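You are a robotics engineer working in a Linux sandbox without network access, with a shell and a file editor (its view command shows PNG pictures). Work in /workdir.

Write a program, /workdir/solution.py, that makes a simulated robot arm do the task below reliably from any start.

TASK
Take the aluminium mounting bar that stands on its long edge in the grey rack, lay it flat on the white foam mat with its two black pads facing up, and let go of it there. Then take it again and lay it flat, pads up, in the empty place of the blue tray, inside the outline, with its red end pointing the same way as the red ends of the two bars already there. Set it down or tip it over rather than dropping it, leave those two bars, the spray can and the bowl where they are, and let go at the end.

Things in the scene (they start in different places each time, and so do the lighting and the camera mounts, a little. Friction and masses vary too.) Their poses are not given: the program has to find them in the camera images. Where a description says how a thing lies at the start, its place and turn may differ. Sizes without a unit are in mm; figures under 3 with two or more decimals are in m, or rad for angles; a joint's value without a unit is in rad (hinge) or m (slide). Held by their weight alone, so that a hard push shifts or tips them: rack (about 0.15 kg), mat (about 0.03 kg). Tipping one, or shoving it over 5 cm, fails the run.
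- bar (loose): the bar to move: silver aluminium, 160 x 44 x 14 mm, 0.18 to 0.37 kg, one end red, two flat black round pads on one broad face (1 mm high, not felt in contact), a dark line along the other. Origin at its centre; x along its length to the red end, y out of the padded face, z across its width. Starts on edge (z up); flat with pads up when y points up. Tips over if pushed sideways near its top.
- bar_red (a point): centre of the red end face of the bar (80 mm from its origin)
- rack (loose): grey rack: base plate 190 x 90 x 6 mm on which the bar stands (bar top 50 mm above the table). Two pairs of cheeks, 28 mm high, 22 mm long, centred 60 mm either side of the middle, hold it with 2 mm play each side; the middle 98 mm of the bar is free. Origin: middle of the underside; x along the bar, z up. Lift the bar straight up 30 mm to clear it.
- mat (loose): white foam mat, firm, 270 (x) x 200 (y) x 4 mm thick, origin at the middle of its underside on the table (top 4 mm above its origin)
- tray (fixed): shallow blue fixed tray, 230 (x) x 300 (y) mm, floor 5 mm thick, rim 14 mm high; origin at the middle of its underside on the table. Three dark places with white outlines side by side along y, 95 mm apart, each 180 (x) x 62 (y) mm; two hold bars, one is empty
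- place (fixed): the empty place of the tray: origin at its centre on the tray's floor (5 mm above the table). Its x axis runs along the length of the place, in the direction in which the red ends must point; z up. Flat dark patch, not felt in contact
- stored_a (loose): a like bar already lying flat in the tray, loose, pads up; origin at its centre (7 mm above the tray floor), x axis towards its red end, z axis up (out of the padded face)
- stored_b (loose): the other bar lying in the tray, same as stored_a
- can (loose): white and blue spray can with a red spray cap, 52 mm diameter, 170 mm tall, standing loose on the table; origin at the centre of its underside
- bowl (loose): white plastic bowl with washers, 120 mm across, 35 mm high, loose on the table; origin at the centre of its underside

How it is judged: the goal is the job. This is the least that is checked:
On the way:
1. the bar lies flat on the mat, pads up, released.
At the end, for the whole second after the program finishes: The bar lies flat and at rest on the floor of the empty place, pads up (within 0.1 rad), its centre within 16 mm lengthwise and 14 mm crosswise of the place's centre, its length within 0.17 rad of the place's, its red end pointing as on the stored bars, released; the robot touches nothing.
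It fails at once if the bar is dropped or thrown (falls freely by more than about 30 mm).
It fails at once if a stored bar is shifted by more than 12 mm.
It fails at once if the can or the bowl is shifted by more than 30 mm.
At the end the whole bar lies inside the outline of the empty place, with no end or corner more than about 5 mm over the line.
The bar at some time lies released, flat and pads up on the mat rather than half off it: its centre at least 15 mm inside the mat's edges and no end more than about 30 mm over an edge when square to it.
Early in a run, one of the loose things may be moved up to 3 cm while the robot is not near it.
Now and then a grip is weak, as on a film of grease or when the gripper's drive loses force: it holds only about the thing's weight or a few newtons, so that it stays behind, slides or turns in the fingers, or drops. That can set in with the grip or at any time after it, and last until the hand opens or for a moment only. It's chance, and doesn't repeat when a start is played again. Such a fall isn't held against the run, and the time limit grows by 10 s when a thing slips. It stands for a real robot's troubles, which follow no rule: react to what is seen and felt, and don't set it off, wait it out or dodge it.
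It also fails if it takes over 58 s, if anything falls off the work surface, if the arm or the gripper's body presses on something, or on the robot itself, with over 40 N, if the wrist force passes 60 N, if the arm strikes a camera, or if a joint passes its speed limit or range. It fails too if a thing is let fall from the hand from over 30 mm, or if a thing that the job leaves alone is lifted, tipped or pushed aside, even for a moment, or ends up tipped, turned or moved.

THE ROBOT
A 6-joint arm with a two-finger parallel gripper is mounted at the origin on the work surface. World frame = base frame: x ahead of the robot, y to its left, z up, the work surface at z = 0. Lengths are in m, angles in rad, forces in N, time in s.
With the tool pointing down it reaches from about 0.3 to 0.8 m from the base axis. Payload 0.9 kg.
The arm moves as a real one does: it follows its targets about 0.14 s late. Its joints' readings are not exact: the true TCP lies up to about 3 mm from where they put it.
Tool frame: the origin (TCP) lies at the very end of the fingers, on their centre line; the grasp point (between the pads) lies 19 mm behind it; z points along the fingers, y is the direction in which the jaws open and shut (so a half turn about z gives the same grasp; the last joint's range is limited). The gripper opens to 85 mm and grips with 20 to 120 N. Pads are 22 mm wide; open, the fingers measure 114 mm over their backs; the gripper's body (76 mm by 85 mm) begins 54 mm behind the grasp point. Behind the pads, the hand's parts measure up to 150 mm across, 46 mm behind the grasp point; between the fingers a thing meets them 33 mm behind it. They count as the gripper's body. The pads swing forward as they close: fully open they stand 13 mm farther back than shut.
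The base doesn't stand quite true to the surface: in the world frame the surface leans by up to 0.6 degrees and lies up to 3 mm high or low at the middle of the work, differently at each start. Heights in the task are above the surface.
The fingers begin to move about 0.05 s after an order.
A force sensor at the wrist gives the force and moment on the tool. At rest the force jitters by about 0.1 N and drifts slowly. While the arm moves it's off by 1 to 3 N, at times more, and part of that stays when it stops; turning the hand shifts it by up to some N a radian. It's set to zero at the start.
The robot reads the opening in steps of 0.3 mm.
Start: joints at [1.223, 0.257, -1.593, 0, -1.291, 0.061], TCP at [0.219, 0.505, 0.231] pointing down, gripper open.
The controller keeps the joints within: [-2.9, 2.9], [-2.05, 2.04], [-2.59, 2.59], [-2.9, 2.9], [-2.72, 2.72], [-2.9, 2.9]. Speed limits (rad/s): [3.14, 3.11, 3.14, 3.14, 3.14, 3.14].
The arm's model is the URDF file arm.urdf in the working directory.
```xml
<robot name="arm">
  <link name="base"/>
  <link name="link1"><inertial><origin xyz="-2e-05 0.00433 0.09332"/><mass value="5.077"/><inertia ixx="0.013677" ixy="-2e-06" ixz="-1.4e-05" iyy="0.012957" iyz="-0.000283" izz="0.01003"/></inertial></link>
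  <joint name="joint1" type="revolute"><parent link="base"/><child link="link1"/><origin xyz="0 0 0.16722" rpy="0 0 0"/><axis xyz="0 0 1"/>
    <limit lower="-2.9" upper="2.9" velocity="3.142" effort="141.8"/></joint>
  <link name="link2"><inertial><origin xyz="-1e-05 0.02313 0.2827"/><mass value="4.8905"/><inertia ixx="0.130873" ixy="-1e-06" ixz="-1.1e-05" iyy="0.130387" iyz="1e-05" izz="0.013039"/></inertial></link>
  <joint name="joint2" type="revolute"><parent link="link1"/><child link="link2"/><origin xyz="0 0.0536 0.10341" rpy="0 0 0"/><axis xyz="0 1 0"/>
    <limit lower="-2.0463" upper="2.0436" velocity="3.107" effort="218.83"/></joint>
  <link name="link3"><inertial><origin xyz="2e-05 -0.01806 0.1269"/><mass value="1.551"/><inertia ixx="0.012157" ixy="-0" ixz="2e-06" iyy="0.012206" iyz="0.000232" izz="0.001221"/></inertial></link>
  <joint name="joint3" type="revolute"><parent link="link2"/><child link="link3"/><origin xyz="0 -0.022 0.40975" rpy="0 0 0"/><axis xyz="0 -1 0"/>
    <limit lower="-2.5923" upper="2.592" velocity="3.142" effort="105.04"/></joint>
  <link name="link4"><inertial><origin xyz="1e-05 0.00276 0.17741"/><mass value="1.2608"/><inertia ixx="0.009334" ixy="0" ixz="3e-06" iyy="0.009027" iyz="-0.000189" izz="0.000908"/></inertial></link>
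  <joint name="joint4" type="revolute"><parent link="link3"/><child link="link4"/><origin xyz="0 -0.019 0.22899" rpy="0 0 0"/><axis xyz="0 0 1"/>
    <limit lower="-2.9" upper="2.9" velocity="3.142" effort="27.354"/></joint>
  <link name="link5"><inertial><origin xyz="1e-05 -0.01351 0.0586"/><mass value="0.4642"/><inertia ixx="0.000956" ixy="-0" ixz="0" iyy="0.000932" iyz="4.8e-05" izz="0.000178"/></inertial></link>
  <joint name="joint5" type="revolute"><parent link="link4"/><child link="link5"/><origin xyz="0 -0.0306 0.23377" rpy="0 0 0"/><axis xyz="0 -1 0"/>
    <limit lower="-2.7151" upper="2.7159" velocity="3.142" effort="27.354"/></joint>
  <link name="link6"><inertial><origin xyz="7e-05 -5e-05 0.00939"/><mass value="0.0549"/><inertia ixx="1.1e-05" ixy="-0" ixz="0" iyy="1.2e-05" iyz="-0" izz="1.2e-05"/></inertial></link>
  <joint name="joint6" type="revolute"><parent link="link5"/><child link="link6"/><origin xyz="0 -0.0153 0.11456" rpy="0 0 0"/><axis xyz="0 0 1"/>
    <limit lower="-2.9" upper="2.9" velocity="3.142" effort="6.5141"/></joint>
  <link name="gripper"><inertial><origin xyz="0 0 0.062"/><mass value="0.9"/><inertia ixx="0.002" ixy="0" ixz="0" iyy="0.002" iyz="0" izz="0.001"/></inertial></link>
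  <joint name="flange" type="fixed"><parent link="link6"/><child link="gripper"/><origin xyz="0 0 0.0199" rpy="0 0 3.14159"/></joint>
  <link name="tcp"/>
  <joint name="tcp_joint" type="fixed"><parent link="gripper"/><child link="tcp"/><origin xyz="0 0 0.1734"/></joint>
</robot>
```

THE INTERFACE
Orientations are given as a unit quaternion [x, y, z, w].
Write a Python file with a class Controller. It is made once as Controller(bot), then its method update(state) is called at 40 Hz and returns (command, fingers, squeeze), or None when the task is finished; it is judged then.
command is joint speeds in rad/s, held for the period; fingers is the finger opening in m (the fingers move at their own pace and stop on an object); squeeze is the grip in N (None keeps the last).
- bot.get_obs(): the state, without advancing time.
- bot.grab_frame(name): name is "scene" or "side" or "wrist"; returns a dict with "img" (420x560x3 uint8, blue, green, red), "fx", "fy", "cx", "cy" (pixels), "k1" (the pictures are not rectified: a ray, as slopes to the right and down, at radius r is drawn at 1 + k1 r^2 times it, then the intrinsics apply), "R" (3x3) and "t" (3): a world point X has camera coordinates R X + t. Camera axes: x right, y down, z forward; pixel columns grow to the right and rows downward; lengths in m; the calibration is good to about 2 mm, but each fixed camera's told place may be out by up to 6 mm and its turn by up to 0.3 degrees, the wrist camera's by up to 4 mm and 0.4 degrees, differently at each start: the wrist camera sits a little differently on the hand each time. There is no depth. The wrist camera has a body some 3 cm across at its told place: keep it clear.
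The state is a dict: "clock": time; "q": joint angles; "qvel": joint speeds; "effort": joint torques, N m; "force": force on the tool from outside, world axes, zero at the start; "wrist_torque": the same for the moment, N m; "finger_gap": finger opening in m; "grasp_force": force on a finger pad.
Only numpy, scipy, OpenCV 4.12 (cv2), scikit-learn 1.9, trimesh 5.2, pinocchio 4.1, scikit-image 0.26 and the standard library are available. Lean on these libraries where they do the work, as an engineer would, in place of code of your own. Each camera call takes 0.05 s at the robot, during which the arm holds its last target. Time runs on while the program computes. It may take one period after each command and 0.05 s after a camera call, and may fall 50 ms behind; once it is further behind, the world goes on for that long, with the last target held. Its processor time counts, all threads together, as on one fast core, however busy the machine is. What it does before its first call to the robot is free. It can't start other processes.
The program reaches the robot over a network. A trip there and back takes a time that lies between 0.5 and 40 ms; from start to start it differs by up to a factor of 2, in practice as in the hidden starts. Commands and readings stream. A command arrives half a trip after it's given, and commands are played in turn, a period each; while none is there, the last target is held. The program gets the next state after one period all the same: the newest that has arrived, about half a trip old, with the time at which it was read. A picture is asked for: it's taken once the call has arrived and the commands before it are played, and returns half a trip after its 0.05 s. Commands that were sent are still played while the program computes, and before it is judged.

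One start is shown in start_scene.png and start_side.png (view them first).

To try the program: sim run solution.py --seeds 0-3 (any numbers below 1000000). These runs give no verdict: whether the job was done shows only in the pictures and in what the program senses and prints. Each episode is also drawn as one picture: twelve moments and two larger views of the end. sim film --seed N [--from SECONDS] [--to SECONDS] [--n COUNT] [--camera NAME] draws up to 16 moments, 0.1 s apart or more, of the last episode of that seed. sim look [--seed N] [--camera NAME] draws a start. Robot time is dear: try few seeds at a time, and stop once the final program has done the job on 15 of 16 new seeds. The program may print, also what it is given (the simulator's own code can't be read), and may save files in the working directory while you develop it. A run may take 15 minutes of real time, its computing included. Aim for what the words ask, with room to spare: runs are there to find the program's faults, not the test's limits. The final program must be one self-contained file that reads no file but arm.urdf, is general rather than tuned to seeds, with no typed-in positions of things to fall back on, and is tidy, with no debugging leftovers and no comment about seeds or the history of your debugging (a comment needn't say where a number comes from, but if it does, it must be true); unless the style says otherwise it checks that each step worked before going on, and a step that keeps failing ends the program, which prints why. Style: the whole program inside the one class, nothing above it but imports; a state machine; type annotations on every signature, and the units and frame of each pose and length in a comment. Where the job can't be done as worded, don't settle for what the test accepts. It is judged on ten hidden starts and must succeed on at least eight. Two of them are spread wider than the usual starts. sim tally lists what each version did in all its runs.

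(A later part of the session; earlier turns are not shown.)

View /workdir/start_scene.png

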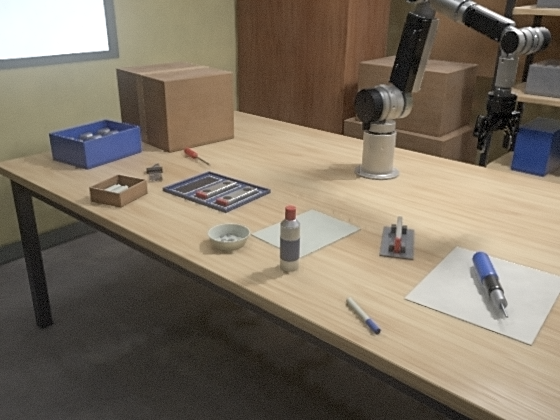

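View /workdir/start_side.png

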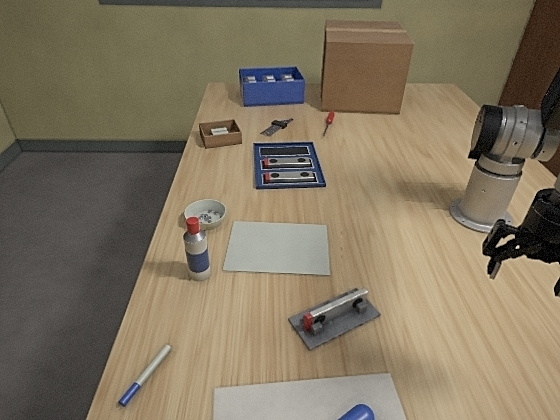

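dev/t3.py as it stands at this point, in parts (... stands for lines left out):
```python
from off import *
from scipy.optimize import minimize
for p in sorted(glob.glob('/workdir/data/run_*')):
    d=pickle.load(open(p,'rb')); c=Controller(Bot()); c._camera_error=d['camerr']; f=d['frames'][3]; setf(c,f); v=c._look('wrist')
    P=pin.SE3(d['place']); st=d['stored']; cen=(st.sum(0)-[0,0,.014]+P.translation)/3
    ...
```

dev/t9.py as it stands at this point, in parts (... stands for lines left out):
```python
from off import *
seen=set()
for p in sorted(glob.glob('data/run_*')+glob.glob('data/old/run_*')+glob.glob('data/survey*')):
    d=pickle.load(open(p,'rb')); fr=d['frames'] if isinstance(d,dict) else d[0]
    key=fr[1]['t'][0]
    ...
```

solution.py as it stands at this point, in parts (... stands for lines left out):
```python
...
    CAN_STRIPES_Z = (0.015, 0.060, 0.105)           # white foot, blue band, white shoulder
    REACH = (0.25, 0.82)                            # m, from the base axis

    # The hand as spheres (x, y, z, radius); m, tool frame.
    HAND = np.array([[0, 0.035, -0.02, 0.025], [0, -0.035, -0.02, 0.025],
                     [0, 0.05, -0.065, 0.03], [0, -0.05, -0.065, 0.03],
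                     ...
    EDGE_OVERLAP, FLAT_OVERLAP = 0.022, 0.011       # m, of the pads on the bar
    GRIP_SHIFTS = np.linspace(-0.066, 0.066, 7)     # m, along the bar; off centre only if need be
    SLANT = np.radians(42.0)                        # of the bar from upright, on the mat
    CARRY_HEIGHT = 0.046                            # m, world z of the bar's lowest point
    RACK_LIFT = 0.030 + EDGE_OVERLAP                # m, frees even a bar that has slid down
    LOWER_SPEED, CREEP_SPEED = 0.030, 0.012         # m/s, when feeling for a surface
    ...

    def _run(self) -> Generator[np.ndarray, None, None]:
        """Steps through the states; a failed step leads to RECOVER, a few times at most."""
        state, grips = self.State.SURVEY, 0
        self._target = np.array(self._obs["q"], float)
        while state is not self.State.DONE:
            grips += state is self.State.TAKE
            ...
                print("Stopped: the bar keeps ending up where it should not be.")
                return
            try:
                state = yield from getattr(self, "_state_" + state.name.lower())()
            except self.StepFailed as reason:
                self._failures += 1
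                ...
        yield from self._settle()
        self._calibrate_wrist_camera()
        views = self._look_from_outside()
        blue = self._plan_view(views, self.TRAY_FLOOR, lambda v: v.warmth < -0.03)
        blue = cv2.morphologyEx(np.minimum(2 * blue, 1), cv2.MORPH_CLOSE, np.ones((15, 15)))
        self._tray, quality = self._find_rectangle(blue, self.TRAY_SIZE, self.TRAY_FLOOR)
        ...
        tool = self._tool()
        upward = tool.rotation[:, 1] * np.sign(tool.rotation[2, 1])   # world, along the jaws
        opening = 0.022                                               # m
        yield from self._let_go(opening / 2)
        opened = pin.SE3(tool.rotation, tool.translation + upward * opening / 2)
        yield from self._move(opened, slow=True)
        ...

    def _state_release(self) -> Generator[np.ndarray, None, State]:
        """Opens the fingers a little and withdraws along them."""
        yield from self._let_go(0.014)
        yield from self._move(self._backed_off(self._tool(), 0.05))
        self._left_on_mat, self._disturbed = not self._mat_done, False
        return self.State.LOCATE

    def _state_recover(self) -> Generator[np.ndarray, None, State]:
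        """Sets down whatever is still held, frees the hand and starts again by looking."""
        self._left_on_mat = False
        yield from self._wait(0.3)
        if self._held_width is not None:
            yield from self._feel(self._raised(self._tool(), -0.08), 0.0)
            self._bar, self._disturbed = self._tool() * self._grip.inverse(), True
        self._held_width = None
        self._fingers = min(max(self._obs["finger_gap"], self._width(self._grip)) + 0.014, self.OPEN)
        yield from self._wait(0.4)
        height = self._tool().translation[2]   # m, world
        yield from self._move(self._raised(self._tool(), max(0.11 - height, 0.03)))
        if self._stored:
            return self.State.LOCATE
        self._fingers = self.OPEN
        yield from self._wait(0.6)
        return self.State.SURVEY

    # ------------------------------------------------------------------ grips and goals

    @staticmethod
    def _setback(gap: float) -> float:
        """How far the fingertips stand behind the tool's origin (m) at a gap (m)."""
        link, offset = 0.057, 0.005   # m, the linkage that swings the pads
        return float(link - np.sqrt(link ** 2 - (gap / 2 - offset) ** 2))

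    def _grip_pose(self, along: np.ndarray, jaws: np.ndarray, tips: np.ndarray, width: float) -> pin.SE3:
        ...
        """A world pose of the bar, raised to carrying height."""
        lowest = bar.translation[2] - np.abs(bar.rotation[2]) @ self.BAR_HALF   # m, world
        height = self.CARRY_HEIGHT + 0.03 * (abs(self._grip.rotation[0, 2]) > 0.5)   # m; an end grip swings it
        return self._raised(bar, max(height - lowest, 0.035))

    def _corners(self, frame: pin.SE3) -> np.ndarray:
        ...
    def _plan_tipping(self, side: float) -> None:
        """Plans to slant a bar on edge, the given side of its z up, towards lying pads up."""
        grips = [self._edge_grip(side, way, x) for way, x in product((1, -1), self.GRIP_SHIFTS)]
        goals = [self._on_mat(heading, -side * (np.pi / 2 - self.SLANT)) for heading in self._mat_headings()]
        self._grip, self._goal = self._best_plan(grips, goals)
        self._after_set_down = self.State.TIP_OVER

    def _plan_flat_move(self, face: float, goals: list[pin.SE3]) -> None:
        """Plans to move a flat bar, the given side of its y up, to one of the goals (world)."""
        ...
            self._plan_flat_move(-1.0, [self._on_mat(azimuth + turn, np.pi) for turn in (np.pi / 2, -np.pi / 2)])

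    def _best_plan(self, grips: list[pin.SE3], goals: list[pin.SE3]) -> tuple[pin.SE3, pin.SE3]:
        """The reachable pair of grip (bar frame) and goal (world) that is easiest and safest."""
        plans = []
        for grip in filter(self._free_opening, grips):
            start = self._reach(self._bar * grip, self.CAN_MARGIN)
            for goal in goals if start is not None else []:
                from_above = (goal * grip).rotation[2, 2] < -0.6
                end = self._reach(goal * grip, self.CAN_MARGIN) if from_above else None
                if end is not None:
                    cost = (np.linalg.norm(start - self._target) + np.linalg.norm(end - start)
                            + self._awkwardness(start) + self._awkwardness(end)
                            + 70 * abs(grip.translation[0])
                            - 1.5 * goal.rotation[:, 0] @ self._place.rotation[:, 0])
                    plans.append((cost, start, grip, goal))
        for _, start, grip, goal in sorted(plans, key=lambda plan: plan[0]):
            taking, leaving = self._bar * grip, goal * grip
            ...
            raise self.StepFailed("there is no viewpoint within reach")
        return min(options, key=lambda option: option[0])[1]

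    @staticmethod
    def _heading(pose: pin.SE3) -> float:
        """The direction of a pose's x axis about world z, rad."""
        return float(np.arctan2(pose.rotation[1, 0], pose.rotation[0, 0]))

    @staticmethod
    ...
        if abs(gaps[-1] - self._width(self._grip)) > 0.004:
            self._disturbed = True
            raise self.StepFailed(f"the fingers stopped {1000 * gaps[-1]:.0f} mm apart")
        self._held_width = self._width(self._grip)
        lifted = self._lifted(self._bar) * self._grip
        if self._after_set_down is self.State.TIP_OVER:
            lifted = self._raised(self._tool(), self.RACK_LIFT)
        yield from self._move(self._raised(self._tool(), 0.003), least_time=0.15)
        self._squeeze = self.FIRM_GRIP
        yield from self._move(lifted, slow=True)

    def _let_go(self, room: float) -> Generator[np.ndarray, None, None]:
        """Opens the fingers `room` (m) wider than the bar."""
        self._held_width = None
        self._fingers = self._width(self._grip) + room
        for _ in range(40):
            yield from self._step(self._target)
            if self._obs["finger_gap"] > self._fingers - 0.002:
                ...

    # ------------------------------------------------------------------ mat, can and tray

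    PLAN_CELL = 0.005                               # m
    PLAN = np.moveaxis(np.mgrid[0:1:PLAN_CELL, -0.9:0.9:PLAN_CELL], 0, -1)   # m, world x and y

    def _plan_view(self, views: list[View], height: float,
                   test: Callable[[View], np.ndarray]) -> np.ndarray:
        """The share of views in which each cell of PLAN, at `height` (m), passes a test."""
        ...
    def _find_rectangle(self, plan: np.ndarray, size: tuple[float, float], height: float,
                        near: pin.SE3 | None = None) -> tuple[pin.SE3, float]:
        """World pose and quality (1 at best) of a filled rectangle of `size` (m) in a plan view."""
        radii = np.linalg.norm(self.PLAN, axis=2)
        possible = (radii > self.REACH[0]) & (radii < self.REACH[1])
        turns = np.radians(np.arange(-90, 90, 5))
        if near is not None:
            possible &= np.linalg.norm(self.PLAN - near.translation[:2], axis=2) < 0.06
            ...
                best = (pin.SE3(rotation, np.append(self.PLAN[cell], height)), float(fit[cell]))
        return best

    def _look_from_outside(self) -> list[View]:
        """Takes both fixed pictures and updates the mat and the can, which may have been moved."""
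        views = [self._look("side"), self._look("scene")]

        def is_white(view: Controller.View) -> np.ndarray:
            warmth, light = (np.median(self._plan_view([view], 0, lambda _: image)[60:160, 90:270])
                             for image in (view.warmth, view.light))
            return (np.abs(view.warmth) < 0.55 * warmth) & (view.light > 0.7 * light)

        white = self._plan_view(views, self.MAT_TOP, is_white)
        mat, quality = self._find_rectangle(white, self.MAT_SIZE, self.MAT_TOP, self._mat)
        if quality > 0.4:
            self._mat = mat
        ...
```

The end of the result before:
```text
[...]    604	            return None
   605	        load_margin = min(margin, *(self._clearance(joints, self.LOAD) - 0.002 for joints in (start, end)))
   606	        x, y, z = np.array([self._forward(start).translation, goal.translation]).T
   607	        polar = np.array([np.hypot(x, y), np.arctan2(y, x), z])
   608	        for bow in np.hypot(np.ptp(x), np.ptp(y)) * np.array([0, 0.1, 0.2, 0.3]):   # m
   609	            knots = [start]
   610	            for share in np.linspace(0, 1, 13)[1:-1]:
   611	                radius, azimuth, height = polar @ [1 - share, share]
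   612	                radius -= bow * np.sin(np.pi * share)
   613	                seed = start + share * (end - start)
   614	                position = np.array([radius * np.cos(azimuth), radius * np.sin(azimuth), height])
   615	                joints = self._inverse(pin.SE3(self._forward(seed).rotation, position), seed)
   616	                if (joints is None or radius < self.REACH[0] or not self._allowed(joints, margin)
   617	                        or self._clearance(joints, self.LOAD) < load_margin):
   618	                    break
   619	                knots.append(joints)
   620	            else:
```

```bash
cd /workdir; cat > dev/e14.py <<'E'
from ed import *
e=Ed()
e.r("""        state, grips = self.State.SURVEY, 0
""","""        handlers = {self.State.SURVEY: self._state_survey, self.State.READ_TRAY: self._state_read_tray,
                    self.State.LOCATE: self._state_locate, self.State.CHOOSE: self._state_choose,
                    self.State.TAKE: self._state_take, self.State.CARRY: self._state_carry,
                    self.State.SET_DOWN: self._state_set_down, self.State.TIP_OVER: self._state_tip_over,
                    self.State.REGRIP: self._state_regrip, self.State.RELEASE: self._state_release,
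                    self.State.RECOVER: self._state_recover}
        state, grips = self.State.SURVEY, 0
""")
e.r('getattr(self, "_state_" + state.name.lower())()',"handlers[state]()")
e.between("    def _state_recover","        if self._stored:",'''    def _state_recover(self) -> Generator[np.ndarray, None, State]:
        """Sets down whatever is still held, frees the hand and starts again by looking."""
        self._left_on_mat = False
        yield from self._wait(0.3)
        if self._held_width is not None:
            self._squeeze = self._light_squeeze()
            yield from self._feel(self._raised(self._tool(), -self._tool().translation[2] - 0.005), 0.025)
            self._bar, self._disturbed = self._tool() * self._grip.inverse(), True
            self._held_width = None
        if self._fingers == self.SHUT:
            self._fingers = min(self._obs["finger_gap"] + 0.010, self.OPEN)
            yield from self._wait(0.3)
        height = self._tool().translation[2]   # m, world
        yield from self._move(self._raised(self._tool(), max(0.11 - height, 0.03)), least_time=0.6)
''')
e.r("yield from self._let_go(opening / 2)","yield from self._let_go(0.006)")
e.r("yield from self._let_go(0.014)","yield from self._let_go(0.012)")
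e.r("""        goals = [self._on_mat(heading, -side * (np.pi / 2 - self.SLANT)) for heading in self._mat_headings()]
""","""        goals = [self._on_mat(heading, -side * (np.pi / 2 - self.SLANT)) for heading in self._mat_headings()]
        for goal in goals:   # off centre by about 25 mm, so that the leaning hand stays over the mat
            goal.translation = goal.translation + 0.034 * goal.rotation[:, 1] * [1, 1, 0]
""")
e.r("""                            + 70 * abs(grip.translation[0])
""","""                            + 70 * abs(grip.translation[0])
                            + abs(goal.rotation[:, 0] @ self._mat.rotation[:, 1])
""")
e.r('''        """The reachable pair of grip (bar frame) and goal (world) that is easiest and safest."""''','''        """The reachable pair of grip (bar frame) and goal (world) that is easiest and safest.

        Preferred are little motion, a central grip, and a bar square to the mat that already
        points the way it must in the tray.
        """''')
e.r("CARRY_HEIGHT = 0.046 ","CARRY_HEIGHT = 0.050 ")
e.r("max(height - lowest, 0.035))","max(height - lowest, 0.04))")
e.r("""        self._held_width = self._width(self._grip)
""","""        self._held_width = self._width(self._grip)
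        self._check_squeeze()
""")
e.r("""        yield from self._move(lifted, slow=True)
""","""        yield from self._move(lifted, slow=True)
        self._check_squeeze()

    def _check_squeeze(self) -> None:
        if self._obs["grasp_force"] < 0.4 * self._squeeze:
            raise self.StepFailed(f"the grip is weak, {self._obs['grasp_force']:.0f} N")
""")
e.between("    PLAN_CELL = ","    def _plan_view","")
e.r("    # The hand as spheres","""    # A grid over the table on which the fixed cameras' pictures are compared.
    PLAN_CELL = 0.005                               # m
    PLAN = np.moveaxis(np.mgrid[0:1:PLAN_CELL, -0.9:0.9:PLAN_CELL], 0, -1)   # m, world x and y
    IN_REACH = np.digitize(np.linalg.norm(PLAN, axis=2), REACH) == 1

    # The hand as spheres""")
e.r("""        radii = np.linalg.norm(self.PLAN, axis=2)
        possible = (radii > self.REACH[0]) & (radii < self.REACH[1])
""","        possible = self.IN_REACH.copy()\n")
e.between("\n        def is_white","        mat, quality =",'''        white = self._plan_view(views, self.MAT_TOP, self._white)
''')
e.r("    def _look_from_outside",'''    def _white(self, view: View) -> np.ndarray:
        """The pixels that are about as bright as the table, and much paler."""
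        cells = np.pad(self.PLAN[self.IN_REACH][::10], ((0, 0), (0, 1)))[None]   # m, world
        warmth, light = (self._sample(view, image, cells) for image in (view.warmth, view.light))
        seen = light > 0
        return (np.abs(view.warmth) < 0.55 * np.median(warmth[seen])) & (view.light > 0.7 * np.median(light[seen]))

    def _look_from_outside''')
e.r("self._plan_view(views, self.TRAY_FLOOR, lambda v: v.warmth < -0.03)","self._plan_view(views, self.TRAY_FLOOR, self._blue)")
e.r("    def _white(self",'''    @staticmethod
    def _blue(view: View) -> np.ndarray:
        return view.warmth < -0.03

    def _white(self''')
e.w()
E
python dev/e14.py; cat > dev/t13.py <<'E'
from off import *
seen=set()
for p in sorted(glob.glob('data/run_*')+glob.glob('data/old/run_*')):
    d=pickle.load(open(p,'rb')); fr=d['frames']; key=fr[1]['t'][0]
    if key in seen or len(fr)<8: continue
    seen.add(key); c=Controller(Bot()); qs=[]; o=c._find_rectangle
    def fr_(*a): r=o(*a); qs.append(round(r[1],2)); return r
    c._find_rectangle=fr_
    for f in (fr[1],fr[2],fr[0]): setf(c,f)
    g=c._state_survey(); c._obs['qvel']=np.zeros(6)
    for _ in g: pass
    t0=c._tray; setf(c,fr[3]); c._read_tray(c._look('wrist'))
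    k=[i for i,f in enumerate(fr) if f['state']=='LOCATE'][0]
    for f in fr[k:k+2]: setf(c,f)
    b=c._find_bar_from_outside(); print(qs,'mat',c._mat.translation[:2]*1000,'tray err',fmt(t0.actInv(c._tray)),'bar',fmt(b))
E
OMP_NUM_THREADS=1 python dev/t13.py; OMP_NUM_THREADS=1 python dev/mock.py rack rev up down 2>&1 | cut -c1-150; sed -n 250,405p solution.py
```

```bash
cd /workdir; sed -n '645,$p' solution.py
```

```text
[0.74, 0.63, 0.74] mat [590.  75.] tray err [-0.6 15.8  1.9] ypr [4.1 0.  0. ] bar [537.7 319.8  27. ] ypr [84.7  0.   0. ]
[0.73, 0.62, 0.74] mat [615. 155.] tray err [ 7.5 -1.7  2.3] ypr [-0.5  0.   0. ] bar [467.8 341.8  26.2] ypr [25.4  0.   0. ]
[0.81, 0.84, 0.8] mat [590.  85.] tray err [-11.3 -22.6  -3. ] ypr [-0.  0.  0.] bar [540.9 286.7  22.6] ypr [28.3  0.   0. ]
[0.76, 0.73, 0.77] mat [500. 140.] tray err [1.4 6.5 3.6] ypr [1.3 0.  0. ] bar [461.1 431.3  24.3] ypr [43.6  0.   0. ]
[0.85, 0.61, 0.81] mat [550. 110.] tray err [ 1.8 -4.3 -3.7] ypr [1.2 0.  0. ] bar [524.1 359.8  30.2] ypr [75.1  0.   0. ]
[0.83, 0.86, 0.84] mat [635. -55.] tray err [ 7.6 10.7  4.3] ypr [0.4 0.  0. ] bar [396.3 417.7  23.4] ypr [75.3  0.   0. ]
[0.8, 0.66, 0.8] mat [480. -20.] tray err [  4.  -13.3  -2.8] ypr [2.3 0.  0. ] bar [451.1 228.9  22.9] ypr [56.5  0.   0. ]
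[0.8, 0.74, 0.81] mat [665. 170.] tray err [ 8.   2.1 -2.2] ypr [-2.3  0.   0. ] bar [481.4 427.4  26.9] ypr [63.5  0.   0. ]
[0.79, 0.67, 0.8] mat [465.  50.] tray err [ 2.7 25.6  0.5] ypr [2.7 0.  0. ] bar [397.2 338.4  29.8] ypr [72.4  0.   0. ]
[0.87, 0.94, 0.9] mat [445. 165.] tray err [ 3.8 -3.4  1.1] ypr [0.6 0.  0. ] bar [477.2 382.8  22.6] ypr [40.3  0.   0. ]
[0.84, 0.83, 0.82] mat [570.  65.] tray err [ -1.9 -10.4   1.4] ypr [0.4 0.  0. ] bar [478.1 383.3  25.4] ypr [64.1  0.   0. ]
[0.74, 0.85, 0.74] mat [615. 100.] tray err [-1.1  3.6  2.5] ypr [3.8 0.  0. ] bar [405.2 430.2  23.7] ypr [67.2  0.   0. ]
[0.77, 0.79, 0.78] mat [645.  90.] tray err [ 3.3  9.3 -1.3] ypr [0.5 0.  0. ] bar [445.1 323.2  29.6] ypr [49.9  0.   0. ]
[0.88, 0.7, 0.85] mat [655. 145.] tray err [ 8.   3.  -0.1] ypr [2.4 0.  0. ] bar [424.  371.8  22.7] ypr [60.3  0.   0. ]
[0.79, 0.74, 0.79] mat [435. 140.] tray err [-4.5  8.1  1.1] ypr [5.8 0.  0. ] bar [444.1 405.6  30.1] ypr [91.2  0.   0. ]
multiprocessing.pool.RemoteTraceback: 
"""
Traceback (most recent call last):
  File "/workdir/dev/mock.py", line 36, in run
    x=c.update(dict(q=q.copy(),qvel=np.zeros(6),clock=t,force=np.zeros(3),finger_gap=gap))
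  File "/workdir/solution.py", line 157, in update
    speeds = next(self._machine, None)
  File "/workdir/solution.py", line 178, in _run
    state = yield from handlers[state]()
            ^^^^^^^^^^^^^^^^^^^^^^^^^^^^
  File "/workdir/solution.py", line 272, in _state_take
    yield from self._grip_and_lift()
  File "/workdir/solution.py", line 751, in _grip_and_lift
    self._check_squeeze()
    ~~~~~~~~~~~~~~~~~~~^^
  File "/workdir/solution.py", line 761, in _check_squeeze
    if self._obs["grasp_force"] < 0.4 * self._squeeze:
       ~~~~~~~~~^^^^^^^^^^^^^^^
KeyError: 'grasp_force'
"""

The above exception was the direct cause of the following exception:

Traceback (most recent call last):
  File "/workdir/dev/mock.py", line 48, in <module>
    R=p.map(run,[(i,mode) for i in range(150)]); ok=[x for x in R if x[0]=='ok']
KeyError: 'grasp_force'
        """Grips the bar and lifts it straight up.

        Beside a flat bar there is little room under the fingertips, and the pads swing forward
        as they close, so there the open fingers first feel for the surface.
        """
        grasp, width = self._bar * self._grip, self._width(self._grip)
        on_edge = self._after_set_down is self.State.TIP_OVER
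        self._fingers = self._free_opening(self._grip)
        overlap = self.EDGE_OVERLAP if on_edge else self.FLAT_OVERLAP
        yield from self._travel(self._backed_off(grasp, overlap + 0.008))
        yield from self._settle()
        room = self._setback(self._fingers) - self._setback(width) + self.TIP_CLEARANCE   # m
        extra = 0.0 if on_edge else room + 0.005                                          # m
        if (yield from self._feel(self._backed_off(grasp, -extra), extra)):
            felt = self._backed_off(self._tool(), room)
            if grasp.actInv(felt).translation[2] < -(0.013 if on_edge else 0.007):
                self._blocked.append(grasp.translation)
                raise self.StepFailed("the fingers met something beside the bar")
            grasp = felt
        yield from self._move(grasp, slow=True, least_time=0.1)
        yield from self._settle()
        self._bar = grasp * self._grip.inverse()
        yield from self._grip_and_lift()
        return self.State.CARRY

    def _state_carry(self) -> Generator[np.ndarray, None, State]:
        """Brings the bar over its goal; every step on the way checks that it is still held."""
        yield from self._travel(self._lifted(self._goal) * self._grip)
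        yield from self._settle()
        return self.State.SET_DOWN

    def _state_set_down(self) -> Generator[np.ndarray, None, State]:
        """Lowers the bar until the wrist feels the surface.

        The light grip lets a bar that has turned between the pads level itself.
        """
        self._squeeze = self._light_squeeze()
        if not (yield from self._feel(self._raised(self._goal * self._grip, -0.012), 0.020)):
            raise self.StepFailed("no surface was felt under the bar")
        self._bar = self._tool() * self._grip.inverse()
        return self._after_set_down

    def _state_tip_over(self) -> Generator[np.ndarray, None, State]:
        """Lets the slanted bar sink along the lower finger as the hand draws aside."""
        tool = self._tool()
        upward = tool.rotation[:, 1] * np.sign(tool.rotation[2, 1])   # world, along the jaws
        opening = 0.022                                               # m
        yield from self._let_go(0.006)
        opened = pin.SE3(tool.rotation, tool.translation + upward * opening / 2)
        yield from self._move(opened, slow=True)
        self._fingers = self._width(self._grip) + opening
        drawn = self._drawn_aside(opened)
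        yield from self._move(drawn, slow=True, least_time=0.9)
        yield from self._move(self._backed_off(drawn, 0.06))
        self._bar = self._on_mat(self._heading(self._goal))
        self._left_on_mat, self._disturbed = True, False
        return self.State.LOCATE

    def _state_regrip(self) -> Generator[np.ndarray, None, State]:
        """Swings the hand over the bar, which stands on end, to grip it from the pads' side."""
        yield from self._let_go(0.024)
        end = float(np.sign(self._grip.translation[0]))
        grip = self._end_grip(end, 1, float(self._grip.rotation[2, 1]))
        self._grip, self._goal = self._best_plan([grip], [self._on_mat(h) for h in self._mat_headings()])
        yield from self._move(self._bar * grip, slow=True)
        yield from self._grip_and_lift()
        self._after_set_down = self.State.RELEASE
        return self.State.CARRY

    def _state_release(self) -> Generator[np.ndarray, None, State]:
        """Opens the fingers a little and withdraws along them."""
        yield from self._let_go(0.012)
        yield from self._move(self._backed_off(self._tool(), 0.05))
        self._left_on_mat, self._disturbed = not self._mat_done, False
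        return self.State.LOCATE

    def _state_recover(self) -> Generator[np.ndarray, None, State]:
        """Sets down whatever is still held, frees the hand and starts again by looking."""
        self._left_on_mat = False
        yield from self._wait(0.3)
        if self._held_width is not None:
            self._squeeze = self._light_squeeze()
            yield from self._feel(self._raised(self._tool(), -self._tool().translation[2] - 0.005), 0.025)
            self._bar, self._disturbed = self._tool() * self._grip.inverse(), True
            self._held_width = None
        if self._fingers == self.SHUT:
            self._fingers = min(self._obs["finger_gap"] + 0.010, self.OPEN)
            yield from self._wait(0.3)
        height = self._tool().translation[2]   # m, world
        yield from self._move(self._raised(self._tool(), max(0.11 - height, 0.03)), least_time=0.6)
        if self._stored:
            return self.State.LOCATE
        self._fingers = self.OPEN
        yield from self._wait(0.6)
        return self.State.SURVEY

    # ------------------------------------------------------------------ grips and goals

    @staticmethod
    def _setback(gap: float) -> float:
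        """How far the fingertips stand behind the tool's origin (m) at a gap (m)."""
        link, offset = 0.057, 0.005   # m, the linkage that swings the pads
        return float(link - np.sqrt(link ** 2 - (gap / 2 - offset) ** 2))

    def _grip_pose(self, along: np.ndarray, jaws: np.ndarray, tips: np.ndarray, width: float) -> pin.SE3:
        """The tool in the bar frame, with the fingertips at `tips` (m) when `width` (m) apart."""
        rotation = np.column_stack([np.cross(jaws, along), jaws, along])
        return pin.SE3(rotation, tips + along * self._setback(width))

    def _edge_grip(self, side: float, way: float, x: float) -> pin.SE3:
        """Across the thickness at `x` (m), from the narrow face on the given side of bar z."""
        tips = np.array([x, 0, side * (self.BAR_HALF[2] - self.EDGE_OVERLAP)])   # m, bar frame
        return self._grip_pose(np.array([0, 0, -side]), np.array([0.0, way, 0]), tips, 2 * self.BAR_HALF[1])

    def _flat_grip(self, face: float, way: float, x: float) -> pin.SE3:
        """Across the width at `x` (m), from the broad face on the given side of bar y."""
        tips = np.array([x, face * (self.BAR_HALF[1] - self.FLAT_OVERLAP), 0])   # m, bar frame
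        return self._grip_pose(np.array([0, -face, 0]), np.array([0, 0.0, way]), tips, 2 * self.BAR_HALF[2])

    def _end_grip(self, end: float, face: float, way: float) -> pin.SE3:
        """Across the width near one end, at 45 degrees to that end and to one broad face."""
        tips = np.array([end * 0.056, face * 0.003, 0])   # m, bar frame
        return self._grip_pose(-np.array([end, face, 0]) / np.sqrt(2), np.array([0, 0.0, way]),
                               tips, 2 * self.BAR_HALF[2])

    def _width(self, grip: pin.SE3) -> float:
        """The bar's size between the jaws (m) in a grip (bar frame)."""
        return float(2 * self.BAR_HALF[np.argmax(np.abs(grip.rotation[:, 1]))])

    def _light_squeeze(self) -> float:
        """The least squeeze (N) that holds the bar level, which is more off centre."""
        return self.LIGHT_GRIP + 450 * abs(self._grip.translation[0])

    def _obstacles(self) -> list[tuple[pin.SE3, np.ndarray]]:
        """Stored bars, tray rim and rack cheeks as boxes: world pose and half size (m)."""
        boxes = [(bar, self.BAR_HALF) for bar in self._stored]
        for frame, parts in ((self._tray, self.RIM), (self._rack, self.CHEEKS)):
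            boxes += [(pin.SE3(frame.rotation, frame.act(part[:3])), part[3:]) for part in parts]
        return boxes

    def _free_opening(self, grip: pin.SE3) -> float:
        """The widest useful gap (m) that fits between the things round the bar; 0 if none does."""
        tool, width = self._bar * grip, self._width(grip)
        if any(np.linalg.norm(tool.translation - spot) < 0.012 for spot in self._blocked):
            return 0.0
        obstacles = self._obstacles()
        for gap in width + np.array([0.022, 0.016, 0.010]):
            # Points (m, tool frame) in the room that the fingertips and their backs sweep.
            fingers = np.array([(x, side * y, -self._setback(width) - back)
                                for back, thickness in ((0.002, 0.009), (0.016, 0.016))
                                for y in np.linspace(width / 2, gap / 2 + thickness, 8)
                                for x, side in product((-0.013, 0, 0.013), (1, -1))])
            points = fingers @ tool.rotation.T + tool.translation
            if not any(np.any(np.all(np.abs((points - box.translation) @ box.rotation) < half, axis=1))
                       for box, half in obstacles):
                return float(gap)
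```

```text

    def _step(self, joints: np.ndarray) -> Generator[np.ndarray, None, None]:
        """Commands new joint angles for one period, and watches that a held bar stays."""
        speeds = (joints - self._target) / self.PERIOD
        self._target = joints
        yield speeds
        if self._held_width is not None and self._obs["finger_gap"] < self._held_width - 0.004:
            self._lose_bar()

    def _lose_bar(self) -> None:
        """Notes that the bar has left the hand, and fails the step."""
        self._held_width, self._disturbed = None, True
        bar = self._forward(np.array(self._obs["q"])) * self._grip.inverse()
        self._bar = self._resting(bar.rotation, bar.translation * [1, 1, 0])
        raise self.StepFailed("the bar slipped out of the fingers")

    def _wait(self, duration: float) -> Generator[np.ndarray, None, None]:
        for _ in range(round(duration / self.PERIOD)):
            yield from self._step(self._target)

    def _settle(self) -> Generator[np.ndarray, None, None]:
        """Waits for the arm to catch up with its target."""
        for _ in range(24):
            yield from self._step(self._target)
            if np.abs(self._obs["qvel"]).max() < 0.015 and np.abs(self._obs["q"] - self._target).max() < 0.005:
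                return

    def _travel(self, goal: pin.SE3) -> Generator[np.ndarray, None, None]:
        """Moves the tool to a world pose, over the can if that is in the way."""
        loaded = self._held_width is not None
        if self._path(self._target, goal, self.CAN_MARGIN) is None:
            for pose in (self._tool(), goal):
                rise = max(self.CAN_HEIGHT + 0.05 - pose.translation[2], 0.0)   # m
                yield from self._move(self._raised(pose, rise), slow=loaded)
        yield from self._move(goal, slow=loaded)

    def _curve(self, goal: pin.SE3) -> CubicSpline:
        """Joint angles from 0 to 1 along the roomiest path to a world pose of the tool."""
        for margin in (2 * self.CAN_MARGIN, self.CAN_MARGIN, self.LEAST_MARGIN):
            knots = self._path(self._target, goal, margin)
            if knots is not None:
                return CubicSpline(np.linspace(0, 1, len(knots)), knots)
        raise self.StepFailed("the way is out of reach or too near the can")

    def _move(self, goal: pin.SE3, slow: bool = False,
              least_time: float = 0.3) -> Generator[np.ndarray, None, None]:
        """Moves the tool smoothly to a world pose, taking at least `least_time` (s)."""
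        curve = self._curve(goal)
        length = np.linalg.norm(goal.translation - self._tool().translation)   # m
        turn = np.abs(curve(np.linspace(0, 1, 25), 1)).max()                   # rad
        # Peak speed and acceleration of the tool (m/s, m/s^2) and a joint (rad/s, rad/s^2).
        speed, push, spin, spin_up = (0.36, 1.2, 1.6, 4.5) if slow else (1.1, 3.0, 2.2, 8.0)
        duration = max(least_time, 1.875 * length / speed, 1.875 * turn / spin,
                       np.sqrt(5.77 * length / push), np.sqrt(5.77 * turn / spin_up))
        limit = np.linalg.norm(self._obs["force"]) + self.BUMP_FORCE
        for time in np.linspace(0, 1, int(duration / self.PERIOD) + 2)[1:]:
            yield from self._step(curve(time ** 3 * (10 - 15 * time + 6 * time ** 2)))
            if np.linalg.norm(self._obs["force"]) > limit:
                yield from self._halt()
                raise self.StepFailed("the hand bumped into something")

    def _feel(self, goal: pin.SE3, creep: float) -> Generator[np.ndarray, None, bool]:
        """Moves slowly to a nearby world pose of the tool, slower for the last `creep` (m).

        Stops early, and says so, when the wrist feels a touch.
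        """
        curve = self._curve(goal)
        way = goal.translation - self._tool().translation   # m, world
        length = np.linalg.norm(way)
        distances = np.concatenate([np.arange(0, length - creep, self.LOWER_SPEED * self.PERIOD),
                                    np.arange(length - creep, length, self.CREEP_SPEED * self.PERIOD),
                                    np.full(8, length)])
        force = np.array(self._obs["force"])
        for distance in distances[distances > 0]:
            yield from self._step(curve(distance / length))
            if (force - self._obs["force"]) @ way > self.TOUCH_FORCE * length:
                yield from self._halt()
                return True
        return False

    def _halt(self) -> Generator[np.ndarray, None, None]:
        """Brings the target back to just short of where the lagging arm is now."""
        start = self._target
        here = start + 1.15 * (self._obs["q"] - start)
        periods = int(np.abs(here - start).max() / (2.0 * self.PERIOD)) + 1   # at most 2 rad/s
        for joints in np.linspace(start, here, periods + 1)[1:]:
            yield from self._step(joints)
        yield from self._wait(0.15)

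    def _grip_and_lift(self) -> Generator[np.ndarray, None, None]:
        """Shuts the fingers, checks that they stop on the bar and lifts it straight up.

        The pads swing forward as they squeeze, so the grip is light until the bar is free.
        """
        self._fingers, self._squeeze = self.SHUT, self._light_squeeze()
        self._in_rack, self._blocked = False, []
        gaps = []
        for _ in range(40):
            yield from self._step(self._target)
            gaps.append(self._obs["finger_gap"])
            if len(gaps) > 10 and gaps[-5] - gaps[-1] < 0.0005:
                break
        if abs(gaps[-1] - self._width(self._grip)) > 0.004:
            self._disturbed = True
            raise self.StepFailed(f"the fingers stopped {1000 * gaps[-1]:.0f} mm apart")
        self._held_width = self._width(self._grip)
        self._check_squeeze()
        lifted = self._lifted(self._bar) * self._grip
        if self._after_set_down is self.State.TIP_OVER:
            lifted = self._raised(self._tool(), self.RACK_LIFT)
        yield from self._move(self._raised(self._tool(), 0.003), least_time=0.15)
        self._squeeze = self.FIRM_GRIP
        yield from self._move(lifted, slow=True)
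        self._check_squeeze()

    def _check_squeeze(self) -> None:
        if self._obs["grasp_force"] < 0.4 * self._squeeze:
            raise self.StepFailed(f"the grip is weak, {self._obs['grasp_force']:.0f} N")

    def _let_go(self, room: float) -> Generator[np.ndarray, None, None]:
        """Opens the fingers `room` (m) wider than the bar."""
        self._held_width = None
        self._fingers = self._width(self._grip) + room
        for _ in range(40):
            yield from self._step(self._target)
            if self._obs["finger_gap"] > self._fingers - 0.002:
                return
        raise self.StepFailed("the fingers did not open")

    # ------------------------------------------------------------------ pictures

    def _look(self, name: str) -> View:
        """Takes a picture; a wrist picture is cut off above the fingertips."""
        frame = self._bot.grab_frame(name)
        if name != "wrist":
            return self._make_view(frame, len(frame["img"]), (1.3, 0.8), 0.07)
        view = self._make_view(frame, int(frame["cy"] + 0.12 * frame["fy"]), (3.0, 1.0), 0.045)
        view.position = view.position + self._tool().rotation @ self._camera_error
        return view

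    def _make_view(self, frame: dict[str, Any], rows: int, blurs: tuple[float, float],
                   half_red: float) -> View:
        """The maps of a frame's upper rows; `blurs` in px, `half_red` is the redness that maps to 0.5."""
        blue, green, red = cv2.split(frame["img"][:rows].astype(np.float32))
        total = blue + green + red + 30
        warmth = (red - blue) / (red + blue + 20)
        redness = cv2.GaussianBlur(np.minimum(red - 2 * green + blue, red - green) / total, (0, 0), 0.7)
        slopes = []
        for blur in blurs:
            smooth = cv2.GaussianBlur(cv2.merge([np.log(total), 1.5 * warmth]), (0, 0), blur)
            slopes.append(np.dstack([cv2.Sobel(smooth, -1, *order, scale=blur / 8)
                                     for order in ((1, 0), (0, 1))]))
        rotation = np.array(frame["R"])
        matrix = np.array([[frame["fx"], 0, frame["cx"]], [0, frame["fy"], frame["cy"]], [0, 0, 1]])
        return self.View(rotation, -rotation.T @ frame["t"], matrix, float(frame["k1"]), total / 3,
                         warmth, np.clip(redness / half_red - 0.5, 0, 1), slopes)

    @staticmethod
    def _sample_rays(view: View, image: np.ndarray, right: np.ndarray, down: np.ndarray) -> np.ndarray:
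        """Values of one of a view's maps along rays given as slopes; zero outside it."""
        radius2 = np.minimum(right * right + down * down, 2)
        gain = 1 + view.k1 * radius2
        (fx, _, cx), (_, fy, cy), _ = view.matrix.tolist()
        return cv2.remap(image, np.float32(right * gain * fx + cx), np.float32(down * gain * fy + cy),
                         cv2.INTER_LINEAR)

    def _sample(self, view: View, image: np.ndarray, points: np.ndarray) -> np.ndarray:
        """Values of one of a view's maps at a table of points (m, world)."""
        x, y, z = np.moveaxis((points - view.position) @ view.rotation.T, -1, 0)
        z = np.maximum(z, 0.01)
        return self._sample_rays(view, np.asarray(image, np.float32), x / z, y / z)

    def _red_spots(self, view: View, heights: np.ndarray) -> np.ndarray:
        """Points (m, world) within reach where rays to red spots pass the given heights (m)."""
        _, _, stats, centres = cv2.connectedComponentsWithStats(np.uint8(view.red > 0.5))
        centres = centres[1:][stats[1:, cv2.CC_STAT_AREA] >= 8]
        if not len(centres):
            return np.zeros((0, 3))
        slopes = cv2.undistortPoints(centres[:, None], view.matrix, np.array([view.k1, 0, 0, 0]))[:, 0]
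        rays = np.column_stack([slopes, np.ones(len(slopes))]) @ view.rotation
        depths = (heights - view.position[2]) / rays[:, 2:]
        points = (view.position + depths[..., None] * rays[:, None])[depths > 0]
        radii = np.linalg.norm(points[:, :2], axis=1)
        return points[(radii > self.REACH[0] - 0.1) & (radii < self.REACH[1] + 0.15)]

    @staticmethod
    def _optimise(score: Callable[[np.ndarray], np.ndarray], spans: np.ndarray,
                  rounds: int) -> tuple[np.ndarray, float]:
        """The offsets within +-`spans` that score best, and that score."""
        result = differential_evolution(
            lambda units: -score(units.T * spans), [(-1, 1)] * len(spans), x0=np.zeros(len(spans)),
            popsize=8, maxiter=rounds, tol=0, mutation=(0.4, 0.9), recombination=0.9, polish=False,
            vectorized=True, updating="deferred", rng=0)
        return result.x * spans, -float(result.fun)

    # ------------------------------------------------------------------ mat, can and tray

    def _plan_view(self, views: list[View], height: float,
                   test: Callable[[View], np.ndarray]) -> np.ndarray:
        """The share of views in which each cell of PLAN, at `height` (m), passes a test."""
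        points = np.dstack([self.PLAN, np.full(self.PLAN.shape[:2], height)])
        return np.mean([self._sample(view, test(view), points) for view in views], axis=0)

    def _find_rectangle(self, plan: np.ndarray, size: tuple[float, float], height: float,
                        near: pin.SE3 | None = None) -> tuple[pin.SE3, float]:
        """World pose and quality (1 at best) of a filled rectangle of `size` (m) in a plan view."""
        possible = self.IN_REACH.copy()
        turns = np.radians(np.arange(-90, 90, 5))
        if near is not None:
            possible &= np.linalg.norm(self.PLAN - near.translation[:2], axis=2) < 0.06
            turns = self._heading(near) + np.radians(np.arange(-15, 16, 3))
        x, y = np.mgrid[-45:46, -45:46] * self.PLAN_CELL
        best = (pin.SE3.Identity(), -np.inf)
        for turn in turns:
            outside = np.maximum(np.abs(x * np.cos(turn) + y * np.sin(turn)) - size[0] / 2,
                                 np.abs(y * np.cos(turn) - x * np.sin(turn)) - size[1] / 2)   # m
            inner, ring = outside < 0, (outside >= 0) & (outside < 0.025)
            fit = cv2.filter2D(plan, -1, np.float32(inner / inner.sum() - ring / ring.sum()))
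            cell = np.unravel_index(np.argmax(np.where(possible, fit, -1)), fit.shape)
            if fit[cell] > best[1]:
                rotation = Rotation.from_euler("Z", turn).as_matrix()
                best = (pin.SE3(rotation, np.append(self.PLAN[cell], height)), float(fit[cell]))
        return best

    @staticmethod
    def _blue(view: View) -> np.ndarray:
        return view.warmth < -0.03

    def _white(self, view: View) -> np.ndarray:
        """The pixels that are about as bright as the table, and much paler."""
        cells = np.pad(self.PLAN[self.IN_REACH][::10], ((0, 0), (0, 1)))[None]   # m, world
        warmth, light = (self._sample(view, image, cells) for image in (view.warmth, view.light))
        seen = light > 0
        return (np.abs(view.warmth) < 0.55 * np.median(warmth[seen])) & (view.light > 0.7 * np.median(light[seen]))

    def _look_from_outside(self) -> list[View]:
        """Takes both fixed pictures and updates the mat and the can, which may have been moved."""
        views = [self._look("side"), self._look("scene")]
        white = self._plan_view(views, self.MAT_TOP, self._white)
        mat, quality = self._find_rectangle(white, self.MAT_SIZE, self.MAT_TOP, self._mat)
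        if quality > 0.4:
            self._mat = mat
        self._find_can(views)
        return views

    def _find_can(self, views: list[View]) -> None:
        """Updates the can from its red cap and the dark band between its white parts."""
        caps = np.vstack([self._red_spots(view, np.array([self.CAN_CAP_Z])) for view in views])
        if self._can is not None:
            caps = caps[np.linalg.norm(caps[:, :2] - self._can, axis=1) < 0.06]
        if not len(caps):
            return
        together = cdist(caps, caps) < 0.035   # the same spot as seen by the other camera
        votes = 0.5 * (together.sum(axis=1) > 1)
        for view in views:
            votes += self._sample(view, cv2.dilate(view.red, np.ones((7, 7))), caps[None])[0]
            toward = (view.position - caps) * [1, 1, 0]
            front = caps * [1, 1, 0] + self.CAN_RADIUS * toward / np.linalg.norm(toward, axis=1, keepdims=True)
            stripes = front + np.outer(self.CAN_STRIPES_Z, [0, 0, 1])[:, None]   # m, world
            foot, band, shoulder = np.log1p(self._sample(view, cv2.blur(view.light, (3, 3)), stripes))
            votes += np.clip((np.minimum(foot, shoulder) - band) / 0.3, 0, 1)
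        if votes.max() > 2:
            self._can = caps[together[np.argmax(votes)], :2].mean(axis=0)

    def _read_tray(self, view: View) -> None:
        """Fits the three white outlines, then tells the places apart by their red ends."""
< truncated lines 267-291 >
...of each place, at the height of a bar's top.
        patch = np.array(list(product(np.linspace(0.062, 0.086, 9), np.linspace(-0.015, 0.015, 7), [0.014])))
        patches = np.array([centre + patch * [end, 1, 1] for end in (1, -1) for centre in centres])
        red = self._sample(view, view.red, patches @ self._tray.rotation.T + self._tray.translation)
        red = red.mean(axis=1).reshape(2, 3)
        end = int(np.argmax(red.sum(axis=1)))
        order = np.argsort(red[end])
        if quality < 0.3 or red[end, order[1]] < max(0.04, 3 * red[end, order[0]]):
            raise self.StepFailed("the tray does not show two bars and an empty place")
        centres = centres @ self._tray.rotation.T + self._tray.translation   # m, world
        half_turns = Rotation.from_euler("Z", np.pi * end).as_matrix()
        self._place = pin.SE3(self._tray.rotation @ half_turns, centres[order[0]])
        flat = self._in_place().rotation
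        self._stored = [self._best_fit([view], [self._resting(flat, centre)], True)[0]
                        for centre in centres[order[1:]]]

    # ------------------------------------------------------------------ edge models

    def _make_edges(self, segments: list[tuple[Any, Any, Any, Any, bool]], spacing: float) -> Edges:
        """Samples segments (start, end, normal, normal, signed) about `spacing` (m) apart."""
        samples = []
        for start, end, first, second, signed in segments:
            span = np.subtract(end, start)
            length = np.linalg.norm(span)
            count = max(round(length / spacing), 1)
            samples += [(start + span * (i + 0.5) / count, span / length, (first, second), signed)
                        for i in range(count)]
        return self.Edges(*(np.array(column, np.float32) for column in zip(*samples)))

    def _model_bar(self) -> Edges:
        """The bar's twelve edges, the rim of its red end, its pads and its dark line."""
        half, axes = self.BAR_HALF - self.ROUNDING, np.eye(3)
        segments = []
        for along, a, b in ((0, 1, 2), (1, 2, 0), (2, 0, 1)):
            for first, second in product((axes[a], -axes[a]), (axes[b], -axes[b])):
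                middle = (first + second) * half
                segments.append((middle - axes[along] * half, middle + axes[along] * half,
                                 first, second, False))
        for across, normal in ((2, axes[1]), (2, -axes[1]), (1, axes[2]), (1, -axes[2])):
            middle = normal * half + [self.BAR_HALF[0] - self.CAP_LENGTH, 0, 0]
            segments.append((middle - axes[across] * half, middle + axes[across] * half,
                             normal, normal, False))
        angles = np.linspace(0, 2 * np.pi, 13)
        circle = self.PAD_RADIUS * np.column_stack([np.sin(angles), 0 * angles, np.cos(angles)])
        for x in self.PAD_CENTRES:
            rim = circle + [x, self.BAR_HALF[1] + self.PAD_HEIGHT, 0]
            segments += [(p, q, axes[1], axes[1], True) for p, q in zip(rim, rim[1:])]
        for way in (1, -1):
            start, end = ([x, -self.BAR_HALF[1], way * self.LINE_HALF_WIDTH] for x in self.LINE_ENDS[::way])
            segments.append((start, end, -axes[1], -axes[1], True))
        return self._make_edges(segments, 0.007)

    def _edge_score(self, view: View, level: int, edges: Edges, rotations: np.ndarray,
                    positions: np.ndarray) -> np.ndarray:
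        """For each world pose of a model, how many of its samples lie on an edge in the view."""
        turns = np.float32(view.rotation @ rotations)
        origins = np.float32((positions - view.position) @ view.rotation.T)
        x, y, z = np.moveaxis(turns @ edges.points.T + origins[..., None], 1, 0)
        tx, ty, tz = np.moveaxis(turns @ edges.tangents.T, 1, 0)
        right, down = x / z, y / z
        tx, ty = tx - right * tz, ty - down * tz
        length = np.sqrt(tx * tx + ty * ty) + 1e-6
        eyes = -np.einsum("nij,ni->nj", turns, origins)   # m, the camera in the model's frame
        facing = np.maximum(*(eyes @ normals.T - np.sum(normals * edges.points, axis=1)
                              for normals in np.moveaxis(edges.faces, 1, 0))) / z
        slopes = self._sample_rays(view, view.slopes[level], right, down)
        light = (slopes[..., 2] * tx - slopes[..., 0] * ty) / length
        colour = (slopes[..., 3] * tx - slopes[..., 1] * ty) / length
        strength = np.where(edges.signed, light, np.sqrt(light * light + colour * colour))
        evidence = strength / (np.abs(strength) + 0.08) - 0.25 * (strength != 0)
        return np.sum(evidence * np.minimum(length, 1) * np.clip(5 * facing, 0, 1), axis=1)

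    def _calibrate_wrist_camera(self) -> None:
        """Finds the wrist camera's true place on the hand from the open fingers' outlines."""
        frame = self._bot.grab_frame("wrist")
        view = self._make_view(frame, len(frame["img"]), (2.5, 1.0), 0.045)
        tool = self._forward(np.array(self._obs["q"]))
        self._camera = tool.actInv(view.position)
        x, y, z = self.PAD_HALF_WIDTH, self._obs["finger_gap"] / 2, -0.013   # m, tool frame
        back = (0, 0, -1)
        segments = [((-x, -y, z), (x, -y, z), back, back, True),
                    ((x, -y, z), (x, -y - 0.006, z), back, back, True),
                    ((x, y + 0.006, z), (x, y, z), back, back, True),
                    ((x, y, z), (-x, y, z), back, back, True),
                    ((-x, y, z), (-x, y, z - 0.025), back, back, True)]
        edges = self._make_edges(segments, 0.001)
        edges.faces[:] = self._camera / np.linalg.norm(self._camera)
        shift = np.zeros(3)   # m, tool frame: of the fingers, as the told camera sees them
        for level, span in enumerate((0.006, 0.0015)):
            def score(offsets: np.ndarray) -> np.ndarray:
                return self._edge_score(view, level, edges, np.tile(tool.rotation, (len(offsets), 1, 1)),
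                                        (shift + offsets) @ tool.rotation.T + tool.translation)

            shift = shift + self._optimise(score, np.full(3, span), 25)[0]
        self._camera_error = -shift

    # ------------------------------------------------------------------ the bar

    def _hide_other_reds(self, view: View) -> View:
        """Clears the stored bars' red ends and the can's cap from a view's red map."""
        cap_half = np.array([self.CAP_LENGTH / 2, *self.BAR_HALF[1:]])
        boxes = [(pin.SE3(bar.rotation, self._red_end(bar)), cap_half) for bar in self._stored]
        boxes.append((pin.SE3(np.eye(3), np.append(self._can, self.CAN_CAP_Z)), np.full(3, 0.022)))
        for pose, half in boxes:
            margin = 0.002 + 0.008 * np.linalg.norm(pose.translation - view.position)   # m
            corners = self.SIGNS * (half + margin) @ pose.rotation.T + pose.translation
            rays = (corners - view.position) @ view.rotation.T
            if np.all(np.linalg.norm(rays[:, :2], axis=1) < 1.5 * rays[:, 2]):
                pixels, _ = cv2.projectPoints(rays, np.zeros(3), np.zeros(3), view.matrix,
                                              np.array([view.k1, 0, 0, 0]))
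                cv2.fillConvexPoly(view.red, cv2.convexHull(np.int32(pixels.round())), 0)
        return view

    def _red_end(self, bar: pin.SE3) -> np.ndarray:
        """The centre of a bar's red cap; m, world."""
        return bar.act(np.array([self.CAP_X, 0, 0]))

    def _red_share(self, view: View, rotations: np.ndarray, positions: np.ndarray, x: float) -> np.ndarray:
        """For each world pose of the bar, how red a slice across it at `x` (m) is in the view."""
        points = (self.SIGNS * [0.003, 0.004, 0.014] + [x, 0, 0]) @ rotations.transpose(0, 2, 1)
        return self._sample(view, view.red, points + positions[:, None]).mean(axis=1)

    def _bar_score(self, views: list[View], level: int, rotations: np.ndarray,
                   positions: np.ndarray) -> np.ndarray:
        """How well each world pose of the bar fits the views; about 0.4 for a good fit."""
        score = sum(self._edge_score(view, level, self._bar_edges, rotations, positions) / 100
                    + 0.1 * self._red_share(view, rotations, positions, self.CAP_X) for view in views)
        lowest = positions[:, 2] - np.abs(rotations[:, 2]) @ self.BAR_HALF   # m, world
        return score / len(views) - 20 * np.maximum(-0.008 - lowest, 0)

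    def _refine_bar(self, views: list[View], level: int, bar: pin.SE3, spans: np.ndarray,
                    rounds: int) -> tuple[pin.SE3, float]:
        """Improves a world pose by shifts (m) along and turns (rad) about the bar's own axes."""
        def poses(offsets: np.ndarray) -> tuple[np.ndarray, np.ndarray]:
            return (bar.rotation @ Rotation.from_rotvec(offsets[:, 3:]).as_matrix(),
                    offsets[:, :3] @ bar.rotation.T + bar.translation)

        offset, quality = self._optimise(lambda o: self._bar_score(views, level, *poses(o)), spans, rounds)
        rotations, positions = poses(offset[None])
        return pin.SE3(rotations[0], positions[0]), quality

    def _bar_candidates(self, views: list[View], spots: np.ndarray, rolls: np.ndarray,
                        count: int) -> list[pin.SE3]:
        """The best few distinct world poses of a bar with its red end at a spot (m, world)."""
        angles = np.array(list(product(np.radians(np.arange(0, 360, 3)), rolls)))
        turns = Rotation.from_euler("ZX", angles).as_matrix()
        rotations = np.tile(turns, (len(spots), 1, 1))
        positions = np.repeat(spots, len(turns), axis=0)
        positions -= rotations[:, :, 0] * self.CAP_X
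        scores = np.zeros(len(positions))
        for i in range(0, len(scores), 300):
            scores[i:i + 300] = self._bar_score(views, 0, rotations[i:i + 300], positions[i:i + 300])
        found = []
        while len(found) < count and np.isfinite(scores).any():
            best = np.argmax(scores)
            found.append(pin.SE3(rotations[best], positions[best]))
            alike = np.einsum("nij,ij->n", rotations, rotations[best]) > 1 + 2 * np.cos(0.6)
            scores[alike & (np.linalg.norm(positions - positions[best], axis=1) < 0.04)] = -np.inf
        return found

    def _find_bar_from_outside(self) -> pin.SE3:
        """A rough world pose of the bar from the fixed cameras, other than the last false lead."""
        views = [self._hide_other_reds(view) for view in self._look_from_outside()]
        reds = [cv2.dilate(view.red, np.ones((7, 7))) for view in views]
        rolls = np.arange(1 if self._in_rack else 4) * np.pi / 2
        fits = []
        for view in views:
            spots = self._red_spots(view, np.array([0.03] if self._in_rack else [0.012, 0.03]))
            if self._in_rack:
                in_tray = np.abs((spots - self._tray.translation) @ self._tray.rotation)[:, :2]
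                spots = spots[np.any(in_tray > np.array(self.TRAY_SIZE) / 2, axis=1)]
            for bar in self._bar_candidates([view], spots, rolls, 3):
                bar, quality = self._refine_bar([view], 1, bar, self._spans(bar, 0.008, 0.06, True), 10)
                cap = self._red_end(bar)
                quality += 0.15 * sum(self._sample(v, red, cap[None, None]).item() for v, red in zip(views, reds))
                if self._in_rack:
                    plate = self.RACK_PLATE @ bar.rotation.T + bar.translation
                    quality += 0.4 * self._sample(view, np.abs(view.warmth) < 0.09, plate).mean()
                else:
                    quality -= 0.5 * np.linalg.norm(cap - self._tool().translation)
                if np.linalg.norm(bar.translation[:2]) < self.REACH[1]:
                    fits.append((quality - (np.linalg.norm(cap - self._false_lead) < 0.04), bar))
        if not fits:
            raise self.StepFailed("the fixed cameras do not show the bar")
        return max(fits, key=lambda fit: fit[0])[1]

    @staticmethod
    def _spans(bar: pin.SE3, shift: float, turn: float, level: bool) -> np.ndarray:
        """Search ranges (m, rad) in the bar frame; a level bar only turns about world z."""
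        turns = np.abs(bar.rotation[2]).round() if level else np.array([4, 2, 2])
        return np.concatenate([np.full(3, shift), turn * turns])

    def _best_fit(self, views: list[View], starts: list[pin.SE3], level: bool) -> tuple[pin.SE3, float]:
        """The best world pose near any of the starts, the first being slightly preferred."""
        fits = []
        for index, bar in enumerate(starts):
            bar, _ = self._refine_bar(views, 0, bar, self._spans(bar, 0.010, 0.06, level), 14)
            bar, quality = self._refine_bar(views, 1, bar, self._spans(bar, 0.004, 0.02, level), 14)
            if self._shows_own_red_end(views, bar):
                fits.append((quality + 0.015 * (index == 0), bar))
        if not fits:
            return starts[0], 0.0
        bar = max(fits, key=lambda fit: fit[0])[1]
        return self._refine_bar(views, 1, bar, self._spans(bar, 0.002, 0.01, level), 20)

    def _shows_own_red_end(self, views: list[View], bar: pin.SE3) -> bool:
        """Whether a world pose of the bar is red at its cap only, and apart from the stored bars."""
        before, cap, beyond = (max(self._red_share(view, bar.rotation[None], bar.translation[None], x)[0]
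                                   for view in views) for x in self.CAP_X + np.array([-0.025, 0, 0.025]))
        stored = any(np.all(np.abs(other.actInv(bar.translation)) < [0.06, 0.009, 0.03])
                     for other in self._stored)
        return cap > 0.3 and max(before, beyond) < 0.3 and not stored

    def _find_bar(self, views: list[View], expected: pin.SE3) -> tuple[pin.SE3, float]:
        """The bar's world pose from wrist pictures, and the quality of the fit.

        Shadows and reflections can mimic a slight tilt, so the bar is taken to lie level
        unless it may have been disturbed and a tilted pose fits clearly better.
        """
        spots = self._red_spots(views[0], np.array([0.012, 0.028, 0.045]))
        spots = spots[np.linalg.norm(spots - self._red_end(expected), axis=1) < (0.3 if self._disturbed else 0.07)]
        rolls = np.zeros(1) if self._in_rack else np.arange(4) * np.pi / 2
        roll = np.arctan2(expected.rotation[2, 1], expected.rotation[2, 2])
        angles = [self._heading(expected), np.round(roll / (np.pi / 2)) * np.pi / 2]
        starts = [pin.SE3(Rotation.from_euler("ZX", angles).as_matrix(), expected.translation)]
        starts += self._bar_candidates(views, spots, rolls, 4 if self._disturbed else 2)
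        bar, quality = self._best_fit(views, starts, True)
        if self._disturbed and len(views) > 1:
            starts = [bar] + self._bar_candidates(views, spots, np.arange(12) * np.pi / 6, 4)
            tilted, tilted_quality = self._best_fit(views, starts, False)
            if tilted_quality > 1.2 * quality:
                return tilted, tilted_quality
        return bar, quality
```

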